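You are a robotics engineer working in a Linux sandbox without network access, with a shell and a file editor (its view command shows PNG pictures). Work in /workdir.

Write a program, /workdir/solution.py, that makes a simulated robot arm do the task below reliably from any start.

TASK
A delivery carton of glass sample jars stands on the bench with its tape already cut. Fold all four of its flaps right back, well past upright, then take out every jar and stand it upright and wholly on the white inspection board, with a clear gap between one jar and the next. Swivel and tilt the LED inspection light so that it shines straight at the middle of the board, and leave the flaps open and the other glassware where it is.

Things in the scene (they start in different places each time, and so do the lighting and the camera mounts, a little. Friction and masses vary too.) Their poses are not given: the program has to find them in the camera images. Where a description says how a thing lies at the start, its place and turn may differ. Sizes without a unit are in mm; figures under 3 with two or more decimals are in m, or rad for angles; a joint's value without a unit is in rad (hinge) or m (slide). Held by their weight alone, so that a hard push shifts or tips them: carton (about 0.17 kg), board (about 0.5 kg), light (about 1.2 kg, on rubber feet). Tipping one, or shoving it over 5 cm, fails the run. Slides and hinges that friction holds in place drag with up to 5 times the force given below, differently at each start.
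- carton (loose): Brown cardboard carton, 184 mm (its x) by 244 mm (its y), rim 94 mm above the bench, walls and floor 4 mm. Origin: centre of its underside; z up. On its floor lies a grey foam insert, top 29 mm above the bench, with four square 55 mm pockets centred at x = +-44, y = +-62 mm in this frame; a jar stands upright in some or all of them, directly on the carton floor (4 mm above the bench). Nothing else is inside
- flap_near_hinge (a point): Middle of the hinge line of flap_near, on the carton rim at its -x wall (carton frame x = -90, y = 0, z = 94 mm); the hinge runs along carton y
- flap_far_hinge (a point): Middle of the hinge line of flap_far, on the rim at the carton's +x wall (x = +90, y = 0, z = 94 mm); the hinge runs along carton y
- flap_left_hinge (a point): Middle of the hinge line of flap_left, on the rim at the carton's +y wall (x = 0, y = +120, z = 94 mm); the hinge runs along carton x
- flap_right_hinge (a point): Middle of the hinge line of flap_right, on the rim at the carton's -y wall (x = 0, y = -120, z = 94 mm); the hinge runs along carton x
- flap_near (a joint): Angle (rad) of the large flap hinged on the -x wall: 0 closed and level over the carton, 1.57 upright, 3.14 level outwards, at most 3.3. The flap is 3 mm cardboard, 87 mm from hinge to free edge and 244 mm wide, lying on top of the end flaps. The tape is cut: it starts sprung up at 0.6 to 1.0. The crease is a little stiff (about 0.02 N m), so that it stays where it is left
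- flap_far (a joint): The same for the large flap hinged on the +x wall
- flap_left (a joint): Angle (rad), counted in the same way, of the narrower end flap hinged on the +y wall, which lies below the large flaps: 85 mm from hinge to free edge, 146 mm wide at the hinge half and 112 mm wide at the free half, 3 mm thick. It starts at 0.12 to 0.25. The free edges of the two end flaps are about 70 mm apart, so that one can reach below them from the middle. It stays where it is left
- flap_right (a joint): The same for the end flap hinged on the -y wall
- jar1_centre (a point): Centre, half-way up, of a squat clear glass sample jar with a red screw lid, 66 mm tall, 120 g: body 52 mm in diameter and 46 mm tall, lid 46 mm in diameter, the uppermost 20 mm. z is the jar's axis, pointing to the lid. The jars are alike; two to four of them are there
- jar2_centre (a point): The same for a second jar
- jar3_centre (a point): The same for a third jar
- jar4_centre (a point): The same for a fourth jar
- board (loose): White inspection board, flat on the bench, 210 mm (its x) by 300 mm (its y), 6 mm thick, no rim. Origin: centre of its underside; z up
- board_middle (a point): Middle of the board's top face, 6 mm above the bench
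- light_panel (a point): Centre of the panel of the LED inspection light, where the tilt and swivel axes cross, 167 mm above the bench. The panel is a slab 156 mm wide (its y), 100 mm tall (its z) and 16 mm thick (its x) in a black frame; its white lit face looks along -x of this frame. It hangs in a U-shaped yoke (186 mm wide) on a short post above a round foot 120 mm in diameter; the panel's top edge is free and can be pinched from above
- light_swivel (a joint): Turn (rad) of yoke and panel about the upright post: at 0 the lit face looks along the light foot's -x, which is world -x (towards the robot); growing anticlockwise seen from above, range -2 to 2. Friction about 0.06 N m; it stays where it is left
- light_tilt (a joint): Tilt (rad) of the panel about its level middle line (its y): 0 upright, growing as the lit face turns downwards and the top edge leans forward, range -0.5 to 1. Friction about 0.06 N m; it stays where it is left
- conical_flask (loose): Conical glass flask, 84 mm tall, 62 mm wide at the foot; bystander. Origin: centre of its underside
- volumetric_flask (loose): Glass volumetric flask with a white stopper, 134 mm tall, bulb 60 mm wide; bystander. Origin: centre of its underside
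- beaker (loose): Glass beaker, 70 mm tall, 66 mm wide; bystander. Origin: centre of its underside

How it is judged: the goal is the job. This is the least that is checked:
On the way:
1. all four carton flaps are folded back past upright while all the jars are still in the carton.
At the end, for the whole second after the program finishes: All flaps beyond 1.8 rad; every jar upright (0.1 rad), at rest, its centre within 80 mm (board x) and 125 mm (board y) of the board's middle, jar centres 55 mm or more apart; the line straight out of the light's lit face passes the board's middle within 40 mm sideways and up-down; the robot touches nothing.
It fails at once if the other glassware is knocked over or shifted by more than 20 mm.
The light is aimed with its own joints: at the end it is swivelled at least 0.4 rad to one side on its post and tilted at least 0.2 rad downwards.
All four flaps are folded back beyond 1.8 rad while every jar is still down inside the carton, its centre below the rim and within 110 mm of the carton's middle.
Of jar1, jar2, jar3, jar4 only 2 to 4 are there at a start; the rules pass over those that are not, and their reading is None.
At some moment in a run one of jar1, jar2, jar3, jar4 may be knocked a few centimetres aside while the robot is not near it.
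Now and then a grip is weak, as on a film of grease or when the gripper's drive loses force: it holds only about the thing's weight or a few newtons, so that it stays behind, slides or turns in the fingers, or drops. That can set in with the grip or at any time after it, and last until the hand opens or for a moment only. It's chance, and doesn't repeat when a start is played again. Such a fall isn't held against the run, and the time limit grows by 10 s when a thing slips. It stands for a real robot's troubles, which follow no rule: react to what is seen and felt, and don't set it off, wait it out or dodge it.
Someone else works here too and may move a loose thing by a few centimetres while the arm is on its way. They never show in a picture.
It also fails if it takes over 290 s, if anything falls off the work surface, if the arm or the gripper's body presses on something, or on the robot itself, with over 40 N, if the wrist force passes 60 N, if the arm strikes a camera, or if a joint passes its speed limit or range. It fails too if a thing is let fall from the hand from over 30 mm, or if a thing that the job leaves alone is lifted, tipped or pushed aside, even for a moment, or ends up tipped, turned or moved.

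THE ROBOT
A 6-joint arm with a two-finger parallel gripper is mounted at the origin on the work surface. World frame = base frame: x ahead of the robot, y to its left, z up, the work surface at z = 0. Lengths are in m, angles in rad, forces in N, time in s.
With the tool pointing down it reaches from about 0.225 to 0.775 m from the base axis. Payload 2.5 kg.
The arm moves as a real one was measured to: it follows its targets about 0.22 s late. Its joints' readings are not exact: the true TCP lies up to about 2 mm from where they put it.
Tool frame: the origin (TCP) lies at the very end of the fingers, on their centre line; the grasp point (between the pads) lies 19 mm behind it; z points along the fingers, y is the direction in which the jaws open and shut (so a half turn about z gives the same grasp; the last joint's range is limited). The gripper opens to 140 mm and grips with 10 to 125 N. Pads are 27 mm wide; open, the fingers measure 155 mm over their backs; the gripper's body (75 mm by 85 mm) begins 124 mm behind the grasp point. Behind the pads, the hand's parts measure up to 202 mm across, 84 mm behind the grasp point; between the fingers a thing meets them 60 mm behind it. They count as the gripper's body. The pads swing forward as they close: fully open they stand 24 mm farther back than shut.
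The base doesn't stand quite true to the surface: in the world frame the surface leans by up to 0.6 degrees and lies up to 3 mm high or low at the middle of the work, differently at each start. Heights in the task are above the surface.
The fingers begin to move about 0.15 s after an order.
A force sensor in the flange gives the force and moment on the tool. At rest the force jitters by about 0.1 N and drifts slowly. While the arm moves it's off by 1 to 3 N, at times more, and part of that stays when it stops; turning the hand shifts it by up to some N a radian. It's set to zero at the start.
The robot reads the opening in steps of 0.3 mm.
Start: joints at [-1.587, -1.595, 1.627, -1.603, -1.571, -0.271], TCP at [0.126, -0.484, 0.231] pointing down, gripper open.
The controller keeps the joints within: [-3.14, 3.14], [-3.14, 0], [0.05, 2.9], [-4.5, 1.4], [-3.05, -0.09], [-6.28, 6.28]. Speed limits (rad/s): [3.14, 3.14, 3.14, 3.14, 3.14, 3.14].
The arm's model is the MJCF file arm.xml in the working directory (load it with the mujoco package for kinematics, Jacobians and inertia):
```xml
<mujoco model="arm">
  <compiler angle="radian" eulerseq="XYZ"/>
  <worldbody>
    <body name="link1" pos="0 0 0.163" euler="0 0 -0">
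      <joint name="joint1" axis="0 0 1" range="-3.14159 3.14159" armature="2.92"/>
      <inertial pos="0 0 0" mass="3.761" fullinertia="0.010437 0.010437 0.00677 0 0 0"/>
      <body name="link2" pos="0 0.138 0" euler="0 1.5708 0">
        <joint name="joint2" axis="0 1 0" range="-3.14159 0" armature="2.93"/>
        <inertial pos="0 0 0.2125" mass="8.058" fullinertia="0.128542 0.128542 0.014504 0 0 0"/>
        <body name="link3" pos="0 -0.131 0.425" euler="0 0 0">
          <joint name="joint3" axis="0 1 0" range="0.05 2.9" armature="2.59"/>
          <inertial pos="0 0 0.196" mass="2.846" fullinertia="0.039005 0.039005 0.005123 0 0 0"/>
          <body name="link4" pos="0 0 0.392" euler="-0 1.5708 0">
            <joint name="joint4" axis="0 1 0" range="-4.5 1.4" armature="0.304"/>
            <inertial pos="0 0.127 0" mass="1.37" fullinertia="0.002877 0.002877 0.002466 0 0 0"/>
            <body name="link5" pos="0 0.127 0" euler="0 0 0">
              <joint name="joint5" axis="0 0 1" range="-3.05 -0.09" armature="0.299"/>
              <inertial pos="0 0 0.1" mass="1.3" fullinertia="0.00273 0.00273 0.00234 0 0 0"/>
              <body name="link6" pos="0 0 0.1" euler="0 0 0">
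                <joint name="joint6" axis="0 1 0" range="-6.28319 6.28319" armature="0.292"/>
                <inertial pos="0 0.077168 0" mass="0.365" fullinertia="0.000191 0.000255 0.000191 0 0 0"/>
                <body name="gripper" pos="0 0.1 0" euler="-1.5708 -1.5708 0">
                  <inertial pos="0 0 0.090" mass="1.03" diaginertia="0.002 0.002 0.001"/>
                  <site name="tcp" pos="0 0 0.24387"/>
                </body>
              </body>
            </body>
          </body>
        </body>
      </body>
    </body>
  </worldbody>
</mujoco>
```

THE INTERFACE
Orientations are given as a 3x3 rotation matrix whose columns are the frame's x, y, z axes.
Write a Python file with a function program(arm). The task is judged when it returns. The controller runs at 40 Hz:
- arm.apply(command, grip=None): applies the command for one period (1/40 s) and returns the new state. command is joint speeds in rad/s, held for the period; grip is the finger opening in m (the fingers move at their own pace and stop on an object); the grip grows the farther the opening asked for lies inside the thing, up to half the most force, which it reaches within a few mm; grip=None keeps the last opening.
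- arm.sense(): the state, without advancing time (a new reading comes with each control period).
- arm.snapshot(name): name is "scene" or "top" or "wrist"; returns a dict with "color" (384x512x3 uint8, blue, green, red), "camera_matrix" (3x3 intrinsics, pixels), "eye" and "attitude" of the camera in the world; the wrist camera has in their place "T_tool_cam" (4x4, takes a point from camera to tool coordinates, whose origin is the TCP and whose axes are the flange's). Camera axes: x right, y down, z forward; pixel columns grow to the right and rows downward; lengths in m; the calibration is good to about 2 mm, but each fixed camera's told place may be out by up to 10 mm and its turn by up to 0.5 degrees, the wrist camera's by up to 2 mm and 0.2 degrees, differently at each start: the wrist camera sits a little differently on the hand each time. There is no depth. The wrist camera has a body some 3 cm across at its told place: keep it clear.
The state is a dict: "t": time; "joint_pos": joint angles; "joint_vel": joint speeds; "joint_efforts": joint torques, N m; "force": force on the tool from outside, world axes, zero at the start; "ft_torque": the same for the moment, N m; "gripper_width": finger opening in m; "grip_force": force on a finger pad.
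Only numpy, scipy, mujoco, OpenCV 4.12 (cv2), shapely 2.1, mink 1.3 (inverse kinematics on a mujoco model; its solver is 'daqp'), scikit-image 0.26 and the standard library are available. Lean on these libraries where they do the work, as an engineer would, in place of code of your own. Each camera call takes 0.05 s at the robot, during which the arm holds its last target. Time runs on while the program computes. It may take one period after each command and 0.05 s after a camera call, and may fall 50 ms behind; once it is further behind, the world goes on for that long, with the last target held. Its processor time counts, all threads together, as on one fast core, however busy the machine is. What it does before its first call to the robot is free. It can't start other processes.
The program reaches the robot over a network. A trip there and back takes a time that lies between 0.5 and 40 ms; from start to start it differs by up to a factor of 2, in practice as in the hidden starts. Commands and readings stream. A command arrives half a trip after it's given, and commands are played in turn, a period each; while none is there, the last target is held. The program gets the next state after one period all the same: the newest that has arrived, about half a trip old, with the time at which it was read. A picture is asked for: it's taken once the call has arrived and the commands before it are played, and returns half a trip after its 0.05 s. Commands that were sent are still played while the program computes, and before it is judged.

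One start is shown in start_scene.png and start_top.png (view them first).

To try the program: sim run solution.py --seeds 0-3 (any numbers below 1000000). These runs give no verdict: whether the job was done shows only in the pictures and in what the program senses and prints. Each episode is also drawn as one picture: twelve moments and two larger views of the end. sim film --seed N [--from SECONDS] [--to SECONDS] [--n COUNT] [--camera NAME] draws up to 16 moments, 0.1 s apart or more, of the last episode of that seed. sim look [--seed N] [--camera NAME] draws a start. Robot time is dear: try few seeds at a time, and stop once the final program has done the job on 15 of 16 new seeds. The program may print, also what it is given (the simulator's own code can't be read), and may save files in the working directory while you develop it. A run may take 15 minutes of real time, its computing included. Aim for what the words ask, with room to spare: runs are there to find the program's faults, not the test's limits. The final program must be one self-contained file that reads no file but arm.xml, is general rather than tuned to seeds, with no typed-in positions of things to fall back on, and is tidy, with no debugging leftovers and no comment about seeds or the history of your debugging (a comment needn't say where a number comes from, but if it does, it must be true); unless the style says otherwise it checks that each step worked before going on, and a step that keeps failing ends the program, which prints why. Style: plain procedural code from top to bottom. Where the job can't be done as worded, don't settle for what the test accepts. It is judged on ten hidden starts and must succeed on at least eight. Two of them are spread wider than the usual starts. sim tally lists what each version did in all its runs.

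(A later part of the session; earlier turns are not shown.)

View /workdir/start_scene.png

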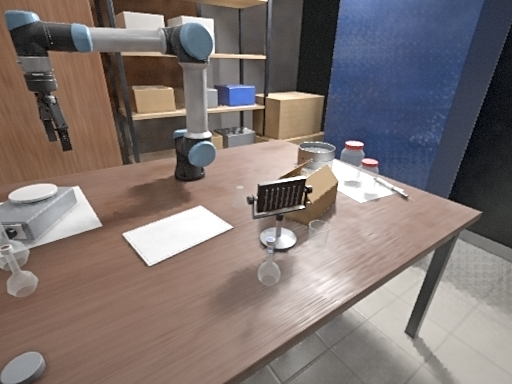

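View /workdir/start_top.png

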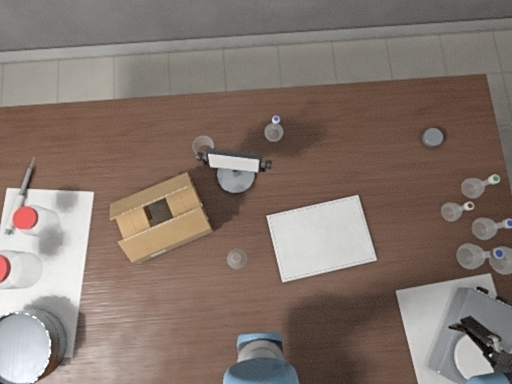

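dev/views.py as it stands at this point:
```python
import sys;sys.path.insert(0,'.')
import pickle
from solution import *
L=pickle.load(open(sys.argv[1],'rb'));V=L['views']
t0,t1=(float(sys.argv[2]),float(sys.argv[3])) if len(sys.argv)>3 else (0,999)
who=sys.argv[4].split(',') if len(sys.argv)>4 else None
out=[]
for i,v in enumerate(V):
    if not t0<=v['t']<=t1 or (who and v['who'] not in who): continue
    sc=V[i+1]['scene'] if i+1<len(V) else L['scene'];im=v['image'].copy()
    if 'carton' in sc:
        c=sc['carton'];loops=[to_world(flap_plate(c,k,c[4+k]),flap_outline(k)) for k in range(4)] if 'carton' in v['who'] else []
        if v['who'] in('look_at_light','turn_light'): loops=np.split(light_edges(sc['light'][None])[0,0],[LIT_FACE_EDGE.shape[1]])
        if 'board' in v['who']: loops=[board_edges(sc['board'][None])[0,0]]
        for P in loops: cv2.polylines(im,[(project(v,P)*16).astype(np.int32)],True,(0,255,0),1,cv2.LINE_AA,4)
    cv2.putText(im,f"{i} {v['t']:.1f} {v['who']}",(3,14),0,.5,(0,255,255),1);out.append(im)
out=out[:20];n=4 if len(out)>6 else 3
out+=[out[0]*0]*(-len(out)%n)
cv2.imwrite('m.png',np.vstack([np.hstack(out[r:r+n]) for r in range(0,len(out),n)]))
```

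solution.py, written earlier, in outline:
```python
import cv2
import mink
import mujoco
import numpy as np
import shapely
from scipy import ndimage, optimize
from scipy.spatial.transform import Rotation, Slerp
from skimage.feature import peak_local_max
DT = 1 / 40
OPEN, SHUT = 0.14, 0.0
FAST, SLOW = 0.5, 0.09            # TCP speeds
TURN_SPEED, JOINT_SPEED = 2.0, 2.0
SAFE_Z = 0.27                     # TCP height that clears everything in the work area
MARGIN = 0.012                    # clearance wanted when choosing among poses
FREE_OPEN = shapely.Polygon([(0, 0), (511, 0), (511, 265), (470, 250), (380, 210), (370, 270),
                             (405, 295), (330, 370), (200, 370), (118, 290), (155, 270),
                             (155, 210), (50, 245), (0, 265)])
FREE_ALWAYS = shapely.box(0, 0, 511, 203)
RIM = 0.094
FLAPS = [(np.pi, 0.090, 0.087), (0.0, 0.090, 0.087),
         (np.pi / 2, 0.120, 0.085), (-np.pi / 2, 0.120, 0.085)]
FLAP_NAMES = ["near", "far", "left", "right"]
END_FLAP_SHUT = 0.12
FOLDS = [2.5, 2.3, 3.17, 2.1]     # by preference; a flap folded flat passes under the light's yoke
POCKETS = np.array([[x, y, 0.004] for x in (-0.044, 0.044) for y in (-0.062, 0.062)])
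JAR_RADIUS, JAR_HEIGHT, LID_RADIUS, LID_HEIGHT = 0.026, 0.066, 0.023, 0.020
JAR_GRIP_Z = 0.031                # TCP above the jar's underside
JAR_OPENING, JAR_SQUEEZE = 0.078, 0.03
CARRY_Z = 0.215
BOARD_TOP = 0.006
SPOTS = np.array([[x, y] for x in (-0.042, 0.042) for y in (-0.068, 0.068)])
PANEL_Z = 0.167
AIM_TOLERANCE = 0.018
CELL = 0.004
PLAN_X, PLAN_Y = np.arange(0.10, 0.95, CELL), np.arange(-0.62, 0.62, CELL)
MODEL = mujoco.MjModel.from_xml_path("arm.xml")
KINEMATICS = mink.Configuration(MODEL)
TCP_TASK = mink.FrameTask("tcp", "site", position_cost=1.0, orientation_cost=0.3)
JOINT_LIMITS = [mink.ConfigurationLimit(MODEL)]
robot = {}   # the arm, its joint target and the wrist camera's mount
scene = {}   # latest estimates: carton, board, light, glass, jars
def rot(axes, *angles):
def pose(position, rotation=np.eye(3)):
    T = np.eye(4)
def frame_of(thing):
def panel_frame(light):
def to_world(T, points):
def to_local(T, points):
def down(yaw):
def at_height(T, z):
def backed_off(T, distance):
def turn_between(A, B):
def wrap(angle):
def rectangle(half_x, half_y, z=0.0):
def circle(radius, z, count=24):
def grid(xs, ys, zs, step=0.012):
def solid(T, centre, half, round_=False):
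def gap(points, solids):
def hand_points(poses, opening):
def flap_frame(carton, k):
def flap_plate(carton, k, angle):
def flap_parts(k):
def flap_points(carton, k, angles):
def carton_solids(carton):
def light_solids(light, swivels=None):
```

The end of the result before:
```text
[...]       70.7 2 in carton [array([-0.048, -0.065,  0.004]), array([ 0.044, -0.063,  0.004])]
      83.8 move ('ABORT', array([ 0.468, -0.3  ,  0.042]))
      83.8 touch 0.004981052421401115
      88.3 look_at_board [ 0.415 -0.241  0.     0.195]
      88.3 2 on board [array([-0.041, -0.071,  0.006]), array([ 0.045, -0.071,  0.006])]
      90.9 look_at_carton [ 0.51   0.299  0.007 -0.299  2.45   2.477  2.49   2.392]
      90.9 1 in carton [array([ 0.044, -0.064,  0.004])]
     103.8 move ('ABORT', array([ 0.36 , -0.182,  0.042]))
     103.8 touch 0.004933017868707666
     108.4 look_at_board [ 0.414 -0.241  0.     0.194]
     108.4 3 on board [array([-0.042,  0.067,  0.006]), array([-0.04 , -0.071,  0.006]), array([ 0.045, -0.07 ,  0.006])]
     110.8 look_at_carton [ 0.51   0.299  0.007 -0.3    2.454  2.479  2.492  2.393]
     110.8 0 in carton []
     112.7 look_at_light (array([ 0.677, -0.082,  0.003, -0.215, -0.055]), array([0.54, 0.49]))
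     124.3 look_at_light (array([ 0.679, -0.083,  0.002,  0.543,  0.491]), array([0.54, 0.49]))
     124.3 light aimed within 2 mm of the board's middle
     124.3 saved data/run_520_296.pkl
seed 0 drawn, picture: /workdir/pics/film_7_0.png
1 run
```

```bash
cd /workdir; python dev/views.py data/run_520_296.pkl 49 72; cp m.png m0.png; python dev/views.py data/run_520_296.pkl 95 130; python - <<'EOF'
import pickle,numpy as np,sys
sys.path.insert(0,'.')
from solution import *
np.set_printoptions(precision=2,suppress=True,linewidth=200)
S=pickle.load(open('data/run_520_296.pkl','rb'))['steps']
for a,b,k in[(54,56.5,2),(62.6,64.5,2),(116.3,122.5,4)]:
  for r in S[(S[:,0]>a)&(S[:,0]<b)][::k]: print(f'{r[0]:.2f}',forward(r[1:7])[:3,3]*1000,round(forward(r[7:13])[2,3]*1000,1),r[13:16],r[16:19],round(r[19]*1000,1),round(r[20],1),round(r[21]*1000,1))
  print()
EOF
```

View /workdir/m0.png

View /workdir/m.png

View /workdir/pics/film_7_0.png

```text
54.02 [485.79 371.25  42.96] 42.3 [-12.85  -8.56   7.9 ] [-0.62  1.04  0.09] 48.0 61.3 30.0
54.07 [485.79 371.26  42.96] 42.3 [-12.87  -8.53   7.95] [-0.6   1.05  0.09] 48.0 61.3 30.0
54.12 [485.78 371.25  42.95] 42.3 [-12.65  -8.84   7.88] [-0.61  1.05  0.09] 48.0 61.3 30.0
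54.22 [485.78 371.25  42.95] 42.4 [-12.7   -8.24   7.81] [-0.61  1.04  0.1 ] 48.0 61.3 -1000.0
54.27 [485.78 371.25  42.96] 43.6 [-12.65  -8.71   7.98] [-0.6   1.01  0.1 ] 48.0 61.3 -1000.0
54.32 [485.77 371.24  43.01] 46.9 [-11.67  -7.7    4.67] [-0.41  0.66  0.1 ] 48.0 61.5 -1000.0
54.37 [485.6  371.17  43.18] 51.3 [-10.73  -6.88  -1.86] [-0.22  0.38  0.08] 47.7 62.1 -1000.0
54.42 [485.35 371.04  44.06] 55.8 [-10.06  -6.52  -1.66] [-0.21  0.38  0.07] 47.7 62.1 -1000.0
54.47 [485.32 371.03  46.07] 60.3 [-11.16  -6.61  -2.92] [-0.22  0.39  0.11] 47.7 62.1 -1000.0
54.52 [485.37 371.05  48.92] 64.8 [-11.7   -6.6   -2.79] [-0.23  0.38  0.11] 47.7 62.1 -1000.0
54.57 [485.42 371.07  52.34] 69.0 [-10.9   -7.36  -2.81] [-0.22  0.36  0.1 ] 47.7 62.1 -1000.0
54.62 [485.47 371.1   56.13] 71.6 [-10.4   -7.9   -1.88] [-0.24  0.39  0.09] 47.7 62.1 -1000.0
54.67 [485.53 371.13  60.02] 72.3 [-11.87  -6.71  -1.78] [-0.24  0.39  0.09] 47.7 62.1 -1000.0
54.72 [485.6  371.16  63.56] 72.3 [-11.52  -6.48  -1.16] [-0.2   0.39  0.12] 47.7 62.1 -1000.0
54.77 [485.63 371.18  66.37] 72.3 [-10.87  -6.71  -1.68] [-0.24  0.39  0.1 ] 47.7 62.1 -1000.0
54.82 [485.6  371.17  68.36] 72.3 [-10.83  -7.23  -1.43] [-0.21  0.38  0.1 ] 47.7 62.1 -1000.0
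54.87 [485.56 371.16  69.7 ] 72.3 [-11.23  -6.62  -1.55] [-0.2   0.38  0.08] 47.7 62.1 -1000.0
54.92 [485.52 371.14  70.59] 72.3 [-11.29  -6.78  -1.94] [-0.22  0.4   0.12] 47.7 62.1 -1000.0
54.97 [485.5  371.12  71.17] 72.3 [-11.67  -6.71  -2.1 ] [-0.22  0.4   0.1 ] 47.7 62.1 -1000.0
55.02 [485.47 371.11  71.54] 72.3 [-11.44  -7.09  -2.69] [-0.22  0.4   0.11] 47.7 62.1 -1000.0
55.07 [485.45 371.1   71.77] 72.3 [-11.23  -7.    -2.34] [-0.21  0.4   0.11] 47.7 62.1 -1000.0
55.17 [485.46 371.1   72.04] 72.3 [-10.99  -7.06  -2.49] [-0.22  0.4   0.11] 47.7 62.1 -1000.0
55.22 [485.43 371.09  72.08] 72.5 [-11.15  -6.95  -2.78] [-0.23  0.39  0.11] 47.7 62.1 -1000.0
55.27 [485.43 371.08  72.13] 73.7 [-11.    -6.89  -2.45] [-0.22  0.4   0.12] 47.7 62.1 -1000.0
55.32 [485.39 371.07  72.24] 77.0 [-10.88  -6.76  -2.53] [-0.22  0.39  0.11] 47.7 62.1 -1000.0
55.37 [485.36 371.06  72.71] 83.2 [-10.43  -6.71  -2.46] [-0.2   0.36  0.11] 47.7 62.1 -1000.0
55.42 [485.32 371.03  74.02] 92.4 [-10.59  -7.1   -2.95] [-0.23  0.35  0.1 ] 47.7 62.1 -1000.0
55.47 [485.31 371.02  76.76] 103.7 [-10.7   -7.26  -2.59] [-0.24  0.36  0.11] 47.7 62.1 -1000.0
55.52 [485.37 371.05  81.38] 116.0 [-10.31  -7.75  -2.61] [-0.23  0.38  0.11] 47.7 62.1 -1000.0
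55.57 [485.53 371.12  88.01] 128.5 [-10.21  -7.02  -4.55] [-0.22  0.4   0.1 ] 47.7 62.1 -1000.0
55.62 [485.76 371.22  96.4 ] 141.0 [-10.73  -7.83  -2.21] [-0.24  0.38  0.11] 47.7 62.1 -1000.0
55.67 [485.99 371.34 106.13] 153.5 [-10.69  -7.72  -2.05] [-0.24  0.36  0.11] 47.7 62.1 -1000.0
55.72 [486.22 371.44 116.84] 166.0 [-10.06  -7.47  -2.21] [-0.22  0.36  0.1 ] 47.7 62.1 -1000.0
55.77 [486.4  371.53 128.17] 178.5 [-10.7   -6.31  -3.1 ] [-0.23  0.39  0.08] 47.7 62.1 -1000.0
55.82 [486.55 371.6  139.94] 190.4 [-11.13  -5.99  -2.5 ] [-0.22  0.38  0.11] 47.7 62.1 -1000.0
55.87 [486.66 371.66 151.92] 200.6 [-11.33  -5.77  -1.91] [-0.19  0.38  0.11] 47.7 62.1 -1000.0
55.92 [486.74 371.7  163.87] 208.1 [-10.44  -7.1   -2.55] [-0.22  0.38  0.09] 47.7 62.1 -1000.0
55.97 [486.76 371.71 175.32] 212.6 [-11.95  -7.46  -1.78] [-0.24  0.36  0.09] 47.7 62.1 -1000.0
56.02 [486.71 371.69 185.62] 214.5 [-10.24  -7.28  -0.8 ] [-0.23  0.34  0.11] 47.7 62.1 -1000.0
56.07 [486.58 371.62 194.24] 215.0 [-10.71  -7.7   -0.09] [-0.23  0.39  0.11] 47.7 62.1 -1000.0
56.12 [486.39 371.54 200.88] 215.0 [-11.08  -7.05  -0.77] [-0.24  0.4   0.1 ] 47.7 62.1 -1000.0
56.17 [486.18 371.43 205.63] 215.0 [-11.3   -6.92  -1.34] [-0.24  0.4   0.1 ] 47.7 62.1 -1000.0
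56.22 [485.98 371.35 208.85] 215.0 [-11.07  -7.41  -2.24] [-0.26  0.39  0.1 ] 47.7 62.1 -1000.0
56.27 [485.82 371.27 210.98] 215.0 [-10.27  -7.24  -2.15] [-0.22  0.35  0.1 ] 47.7 62.1 -1000.0
56.32 [485.7  371.21 212.36] 215.0 [-10.9   -6.92  -1.88] [-0.23  0.38  0.09] 47.7 62.1 -1000.0
56.37 [485.61 371.17 213.26] 215.0 [-10.29  -7.81  -1.35] [-0.23  0.37  0.12] 47.7 62.1 -1000.0
56.42 [485.56 371.15 213.83] 215.0 [-10.76  -7.02  -1.53] [-0.21  0.37  0.1 ] 47.7 62.1 -1000.0
56.47 [485.52 371.13 214.2 ] 215.0 [-10.9   -7.57  -1.77] [-0.24  0.37  0.09] 47.7 62.1 -1000.0

62.62 [ 386.16 -315.54   45.58] 45.4 [-5.23 -0.06 -1.18] [-0.01  0.18  0.02] 47.7 62.1 -1000.0
62.67 [ 386.17 -315.55   45.47] 45.4 [-5.38 -0.27 -1.17] [-0.01  0.17  0.02] 47.7 62.1 -1000.0
62.72 [ 386.17 -315.55   45.39] 45.4 [-5.05 -0.4  -1.52] [0.   0.17 0.01] 47.7 62.1 -1000.0
62.77 [ 386.17 -315.55   45.34] 45.4 [-5.24 -0.28 -1.37] [-0.01  0.17  0.03] 47.7 62.1 -1000.0
62.82 [ 386.17 -315.55   45.31] 45.3 [-5.21 -0.26 -1.54] [0.01 0.17 0.03] 47.7 62.1 -1000.0
62.87 [ 386.17 -315.55   45.29] 45.0 [-5.22 -0.14 -1.4 ] [0.01 0.17 0.02] 47.7 62.1 -1000.0
62.92 [ 386.18 -315.56   45.25] 44.5 [-5.65 -0.03 -1.25] [0.01 0.17 0.02] 47.7 62.1 -1000.0
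62.97 [ 386.18 -315.57   45.14] 43.9 [-5.42  0.22 -1.3 ] [0.02 0.18 0.01] 47.7 62.1 -1000.0
63.02 [ 386.19 -315.57   44.9 ] 43.3 [-5.39 -0.14 -1.23] [0.   0.18 0.04] 47.7 62.1 -1000.0
63.07 [ 386.19 -315.58   44.56] 42.7 [-5.35 -0.16 -0.64] [-0.01  0.18  0.04] 47.7 62.1 -1000.0
63.12 [ 386.19 -315.58   44.13] 42.1 [-4.76 -0.38 -0.34] [-0.    0.16  0.02] 47.7 62.1 -1000.0
63.17 [ 386.19 -315.58   43.64] 41.5 [-4.83  0.04 -0.48] [0.01 0.16 0.02] 47.7 62.1 -1000.0
63.22 [ 386.2  -315.59   43.11] 40.9 [-4.65 -0.12 -1.36] [-0.01  0.19  0.02] 47.7 62.1 -1000.0
63.27 [ 386.2  -315.6    42.57] 40.3 [-4.8   0.2  -1.49] [0.02 0.17 0.01] 47.7 62.1 -1000.0
63.32 [ 386.2  -315.6    41.99] 39.7 [-4.52 -0.07 -1.35] [0.02 0.16 0.01] 47.7 62.1 -1000.0
63.37 [ 386.21 -315.61   41.42] 39.1 [-4.72  0.04 -1.01] [0.01 0.16 0.  ] 47.7 62.1 -1000.0
63.42 [ 386.22 -315.62   40.82] 38.5 [-5.18  0.27  3.05] [-0.03  0.16  0.04] 47.7 62.5 -1000.0
63.47 [ 386.44 -315.95   40.65] 40.8 [-6.21  2.59 12.12] [0.48 0.67 0.03] 47.7 63.2 -1000.0
63.52 [ 386.55 -316.11   40.67] 40.8 [-6.13  1.16 10.33] [0.38 0.58 0.  ] 47.7 63.1 -1000.0
63.57 [ 386.53 -316.09   40.73] 40.8 [-4.93 -0.61  5.67] [-0.13  0.21  0.02] 47.7 62.6 -1000.0
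63.62 [ 386.48 -316.03   40.77] 40.8 [-4.48 -1.36  3.07] [-0.3   0.1   0.05] 47.7 62.4 -1000.0
63.67 [ 386.41 -315.93   40.79] 40.8 [-4.82 -0.73  2.23] [-0.22  0.12  0.02] 47.7 62.4 -1000.0
63.72 [ 386.36 -315.86   40.81] 40.8 [-4.89 -1.28  1.51] [-0.19  0.13  0.02] 47.7 62.3 -1000.0
63.77 [ 386.31 -315.8    40.83] 40.8 [-4.63 -0.83  0.98] [-0.17  0.16  0.04] 47.7 62.3 50.0
63.82 [ 386.29 -315.75   40.84] 40.8 [-4.99 -0.71  0.65] [-0.16  0.14  0.03] 47.7 62.2 54.0
63.87 [ 386.27 -315.72   40.84] 40.8 [-4.69 -0.92  0.21] [-0.12  0.15  0.  ] 47.7 62.2 58.0
63.92 [ 386.23 -315.64   40.8 ] 40.8 [-5.03 -0.31 -1.48] [-0.02  0.16  0.02] 49.8 29.6 78.0
63.97 [ 386.18 -315.57   40.74] 40.8 [-4.86 -0.53  0.19] [-0.    0.16  0.  ] 53.5 0.0 78.0
64.02 [ 386.22 -315.61   40.8 ] 40.8 [-4.83 -0.2   0.01] [-0.02  0.17  0.02] 57.5 0.0 78.0
64.07 [ 386.22 -315.61   40.81] 40.8 [-4.95 -0.45  0.19] [-0.    0.16  0.  ] 63.9 0.0 78.0
64.12 [ 386.22 -315.62   40.82] 40.8 [-4.79 -0.28  0.41] [-0.01  0.16  0.03] 75.8 0.0 78.0
64.17 [ 386.22 -315.62   40.82] 40.8 [-4.86 -0.4   0.15] [-0.02  0.17  0.01] 77.9 0.0 78.0
64.22 [ 386.22 -315.62   40.83] 40.8 [-4.76 -0.37  0.18] [-0.03  0.17  0.  ] 77.9 0.0 78.0
64.27 [ 386.22 -315.62   40.83] 40.8 [-4.89 -0.35  0.01] [-0.01  0.16  0.02] 77.9 0.0 78.0
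64.32 [ 386.21 -315.62   40.82] 40.8 [-4.85 -0.36  0.11] [-0.03  0.16  0.03] 77.9 0.0 -1000.0
64.37 [ 386.22 -315.62   40.82] 41.8 [-5.12 -0.35  0.16] [-0.01  0.17  0.01] 77.9 0.0 -1000.0
64.42 [ 386.21 -315.6    40.87] 46.8 [-4.95 -0.4   0.19] [-0.01  0.17  0.02] 77.9 0.0 -1000.0
64.47 [ 386.15 -315.53   41.34] 55.8 [-4.97 -0.34 -0.71] [-0.01  0.19  0.03] 77.9 0.0 -1000.0

116.33 [678.05 -82.01 190.03] 190.0 [ 3.5  -1.66 -0.56] [-0.07 -0.24  0.  ] 53.8 0.0 28.0
116.42 [678.05 -82.01 190.01] 190.0 [ 3.87 -1.78 -0.43] [-0.06 -0.21 -0.  ] 29.7 0.0 28.0
116.53 [678.04 -82.01 189.99] 190.0 [ 3.84 -1.98 -0.44] [-0.07 -0.23 -0.  ] 28.1 0.0 25.9
116.62 [678.04 -82.01 189.99] 190.0 [ 3.61 -1.91 -0.08] [-0.07 -0.23  0.01] 28.1 0.0 21.6
116.72 [678.05 -82.01 190.  ] 190.0 [ 3.69 -1.74 -0.33] [-0.08 -0.22  0.  ] 23.8 0.0 17.3
116.83 [678.05 -82.01 190.  ] 190.0 [ 3.82 -1.73 -0.23] [-0.07 -0.22  0.  ] 19.6 0.0 13.1
116.92 [678.23 -82.05 190.04] 190.0 [ 5.99 -2.25 -0.86] [-0.24 -1.17  0.15] 15.6 9.6 -1000.0
117.03 [678.29 -82.07 190.21] 190.0 [ 5.08 -1.63  1.64] [-0.16 -0.76  0.16] 14.0 54.0 -1000.0
117.12 [678.3  -82.07 190.22] 190.0 [ 5.1  -1.48  1.38] [-0.17 -0.74  0.16] 14.0 54.1 -1000.0
117.22 [678.29 -82.07 190.21] 190.0 [ 5.08 -1.55  1.15] [-0.16 -0.74  0.16] 14.0 54.1 -1000.0
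117.33 [678.29 -82.07 190.21] 190.0 [ 4.94 -1.89  1.28] [-0.18 -0.73  0.19] 14.0 54.1 -1000.0
117.42 [678.32 -82.07 190.22] 190.0 [ 4.91 -1.73  2.17] [-0.08 -0.62  0.04] 14.0 54.1 -1000.0
117.53 [678.21 -82.05 190.14] 190.0 [ 4.8  -1.51  2.15] [ 0.12 -0.22 -0.23] 14.0 54.2 -1000.0
117.62 [677.81 -81.95 190.13] 190.0 [ 4.02 -0.36  2.69] [ 0.18  0.08 -0.22] 14.0 54.2 -1000.0
117.72 [677.21 -81.84 190.11] 189.9 [ 3.33 -0.01  2.61] [ 0.18  0.31 -0.23] 14.0 54.1 -1000.0
117.83 [676.52 -81.78 190.09] 189.9 [ 2.08 -0.29  2.44] [ 0.19  0.57 -0.21] 14.0 54.1 -1000.0
117.92 [675.8  -81.79 190.03] 189.8 [1.68 0.47 2.8 ] [ 0.21  0.81 -0.19] 14.0 54.2 -1000.0
118.03 [675.06 -81.87 189.97] 189.6 [-0.35  1.8   2.78] [ 0.21  1.02 -0.16] 14.0 54.2 -1000.0
118.12 [674.34 -82.03 189.88] 189.5 [0.01 1.86 4.43] [ 0.17  1.18 -0.13] 14.0 54.3 -1000.0
118.22 [673.62 -82.25 189.77] 189.3 [-1.63  1.69  4.66] [ 0.12  1.38 -0.12] 14.0 54.4 -1000.0
118.33 [672.94 -82.55 189.64] 189.1 [-2.44  1.51  6.04] [ 0.05  1.45 -0.07] 14.0 54.4 -1000.0
118.42 [672.3  -82.92 189.51] 188.9 [-2.71  2.07  6.11] [ 0.01  1.53 -0.02] 14.0 54.5 -1000.0
118.53 [671.69 -83.35 189.35] 188.6 [-3.42  1.82  7.57] [-0.1   1.6  -0.04] 14.0 54.6 -1000.0
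118.62 [671.12 -83.83 189.16] 188.4 [-5.02  1.5   8.46] [-0.12  1.65  0.03] 14.0 54.7 -1000.0
118.72 [670.6  -84.35 188.96] 188.1 [-5.84  2.08  8.7 ] [-0.2   1.64  0.07] 14.0 54.8 -1000.0
118.83 [670.15 -84.93 188.75] 187.7 [-6.86  0.28  9.88] [-0.29  1.57  0.07] 14.0 54.8 -1000.0
118.92 [669.73 -85.53 188.51] 187.6 [-7.67  0.08 10.54] [-0.28  1.49  0.13] 14.0 55.0 -1000.0
119.03 [669.38 -86.2  188.32] 187.7 [-8.05 -0.45 10.89] [-0.18  1.43  0.22] 14.0 55.1 -1000.0
119.12 [669.1  -86.64 188.2 ] 187.7 [-8.15  0.52  9.27] [-0.15  1.51  0.28] 14.0 54.9 -1000.0
119.22 [669.01 -86.82 188.22] 187.7 [-8.18 -0.27  8.6 ] [-0.24  1.6   0.24] 14.0 54.8 -1000.0
119.33 [668.95 -86.86 188.19] 187.7 [-7.82  0.12  8.43] [-0.29  1.66  0.25] 14.0 54.8 -1000.0
119.42 [668.93 -86.88 188.17] 187.7 [-7.87  0.21  8.14] [-0.35  1.7   0.24] 14.0 54.8 -1000.0
119.53 [668.92 -86.88 188.17] 187.7 [-8.1  -0.08  7.9 ] [-0.35  1.73  0.23] 14.0 54.8 -1000.0
119.62 [668.91 -86.89 188.17] 187.7 [-7.95  0.04  7.79] [-0.36  1.72  0.24] 14.0 54.8 16.3
119.72 [668.9  -86.88 188.14] 187.7 [-7.72 -0.06  7.18] [-0.41  1.7   0.23] 14.3 45.7 20.9
119.83 [668.88 -86.68 187.77] 187.7 [-2.71  0.5   1.57] [-0.44  0.8   0.03] 18.3 0.0 70.0
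119.92 [668.9  -86.65 187.68] 187.7 [-2.98  0.62  1.92] [-0.43  0.8   0.04] 26.0 0.0 70.0
120.03 [668.9  -86.66 187.66] 187.7 [-2.9   0.34  1.66] [-0.44  0.82  0.04] 50.6 0.0 70.0
120.12 [668.91 -86.66 187.67] 187.7 [-2.66  0.07  1.72] [-0.44  0.82  0.05] 69.7 0.0 70.0
120.22 [668.91 -86.65 187.67] 187.7 [-2.66  0.2   1.56] [-0.43  0.83  0.05] 70.0 0.0 70.0
120.33 [668.91 -86.65 187.66] 187.8 [-2.67 -0.02  1.36] [-0.45  0.82  0.02] 70.0 0.0 -1000.0
120.42 [668.87 -86.66 187.72] 190.1 [-2.61  0.31  1.9 ] [-0.42  0.8   0.06] 70.0 0.0 -1000.0
120.53 [668.37 -86.92 188.63] 198.3 [-2.65  0.1   1.76] [-0.42  0.81  0.03] 70.0 0.0 -1000.0
120.62 [666.55 -88.05 192.53] 210.8 [-1.29  0.8   1.68] [-0.42  0.79  0.05] 70.0 0.0 -1000.0
120.72 [663.02 -90.39 200.46] 223.9 [-2.31  0.48  1.33] [-0.47  0.83  0.03] 70.0 0.0 -1000.0
120.83 [658.85 -93.29 211.  ] 237.2 [-4.17 -0.2   0.94] [-0.49  0.94  0.05] 70.0 0.0 -1000.0
120.92 [655.95 -96.2  222.54] 251.6 [-4.06  0.02  1.09] [-0.48  0.89  0.05] 70.0 0.0 -1000.0
121.03 [654.97 -98.04 235.15] 263.6 [-2.43 -0.49  1.65] [-0.39  0.66  0.01] 70.0 0.0 -1000.0
121.12 [654.51 -98.56 247.95] 269.1 [-1.81 -0.63  1.44] [-0.17  0.32  0.03] 70.0 0.0 -1000.0
121.22 [653.6  -98.15 258.31] 270.0 [-1.26 -0.04  1.2 ] [-0.01  0.12  0.03] 70.0 0.0 -1000.0
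121.33 [652.48 -97.68 264.5 ] 270.0 [-2.53  1.66  0.58] [0.06 0.11 0.03] 70.0 0.0 -1000.0
121.42 [651.64 -97.54 267.53] 270.0 [-2.6   1.09  0.23] [0.02 0.08 0.01] 70.0 0.0 -1000.0
121.53 [651.17 -97.56 268.97] 270.0 [-2.07  0.75  0.43] [0.04 0.08 0.01] 70.0 0.0 -1000.0
121.62 [650.95 -97.59 269.56] 270.0 [-2.06  0.81 -0.11] [0.04 0.07 0.  ] 70.0 0.0 -1000.0
121.72 [650.84 -97.62 269.81] 270.0 [-2.42  0.71 -0.77] [0.04 0.09 0.02] 70.0 0.0 -1000.0
121.83 [650.81 -97.63 269.92] 270.0 [-2.6   0.71 -0.93] [0.03 0.09 0.02] 70.0 0.0 140.0
121.92 [650.78 -97.65 269.97] 270.0 [-2.76  0.79 -0.79] [0.04 0.09 0.02] 70.0 0.0 140.0
122.03 [650.36 -97.85 269.95] 269.8 [-2.27  1.07 -0.35] [0.1  0.03 0.  ] 86.1 0.0 140.0
122.12 [647.45 -99.44 269.79] 269.7 [-1.59  1.38 -0.06] [ 0.13 -0.01  0.01] 111.0 0.0 140.0
122.22 [ 639.61 -104.13  269.51] 269.7 [-2.78  1.64  1.56] [0.06 0.02 0.  ] 136.2 0.0 140.0
122.33 [ 627.46 -111.25  269.22] 269.7 [-3.74 -0.42  2.71] [-0.15  0.09  0.04] 139.9 0.0 140.0
122.42 [ 613.45 -118.8   269.03] 269.7 [-4.52 -0.3   0.95] [-0.31  0.2   0.06] 139.9 0.0 140.0
```

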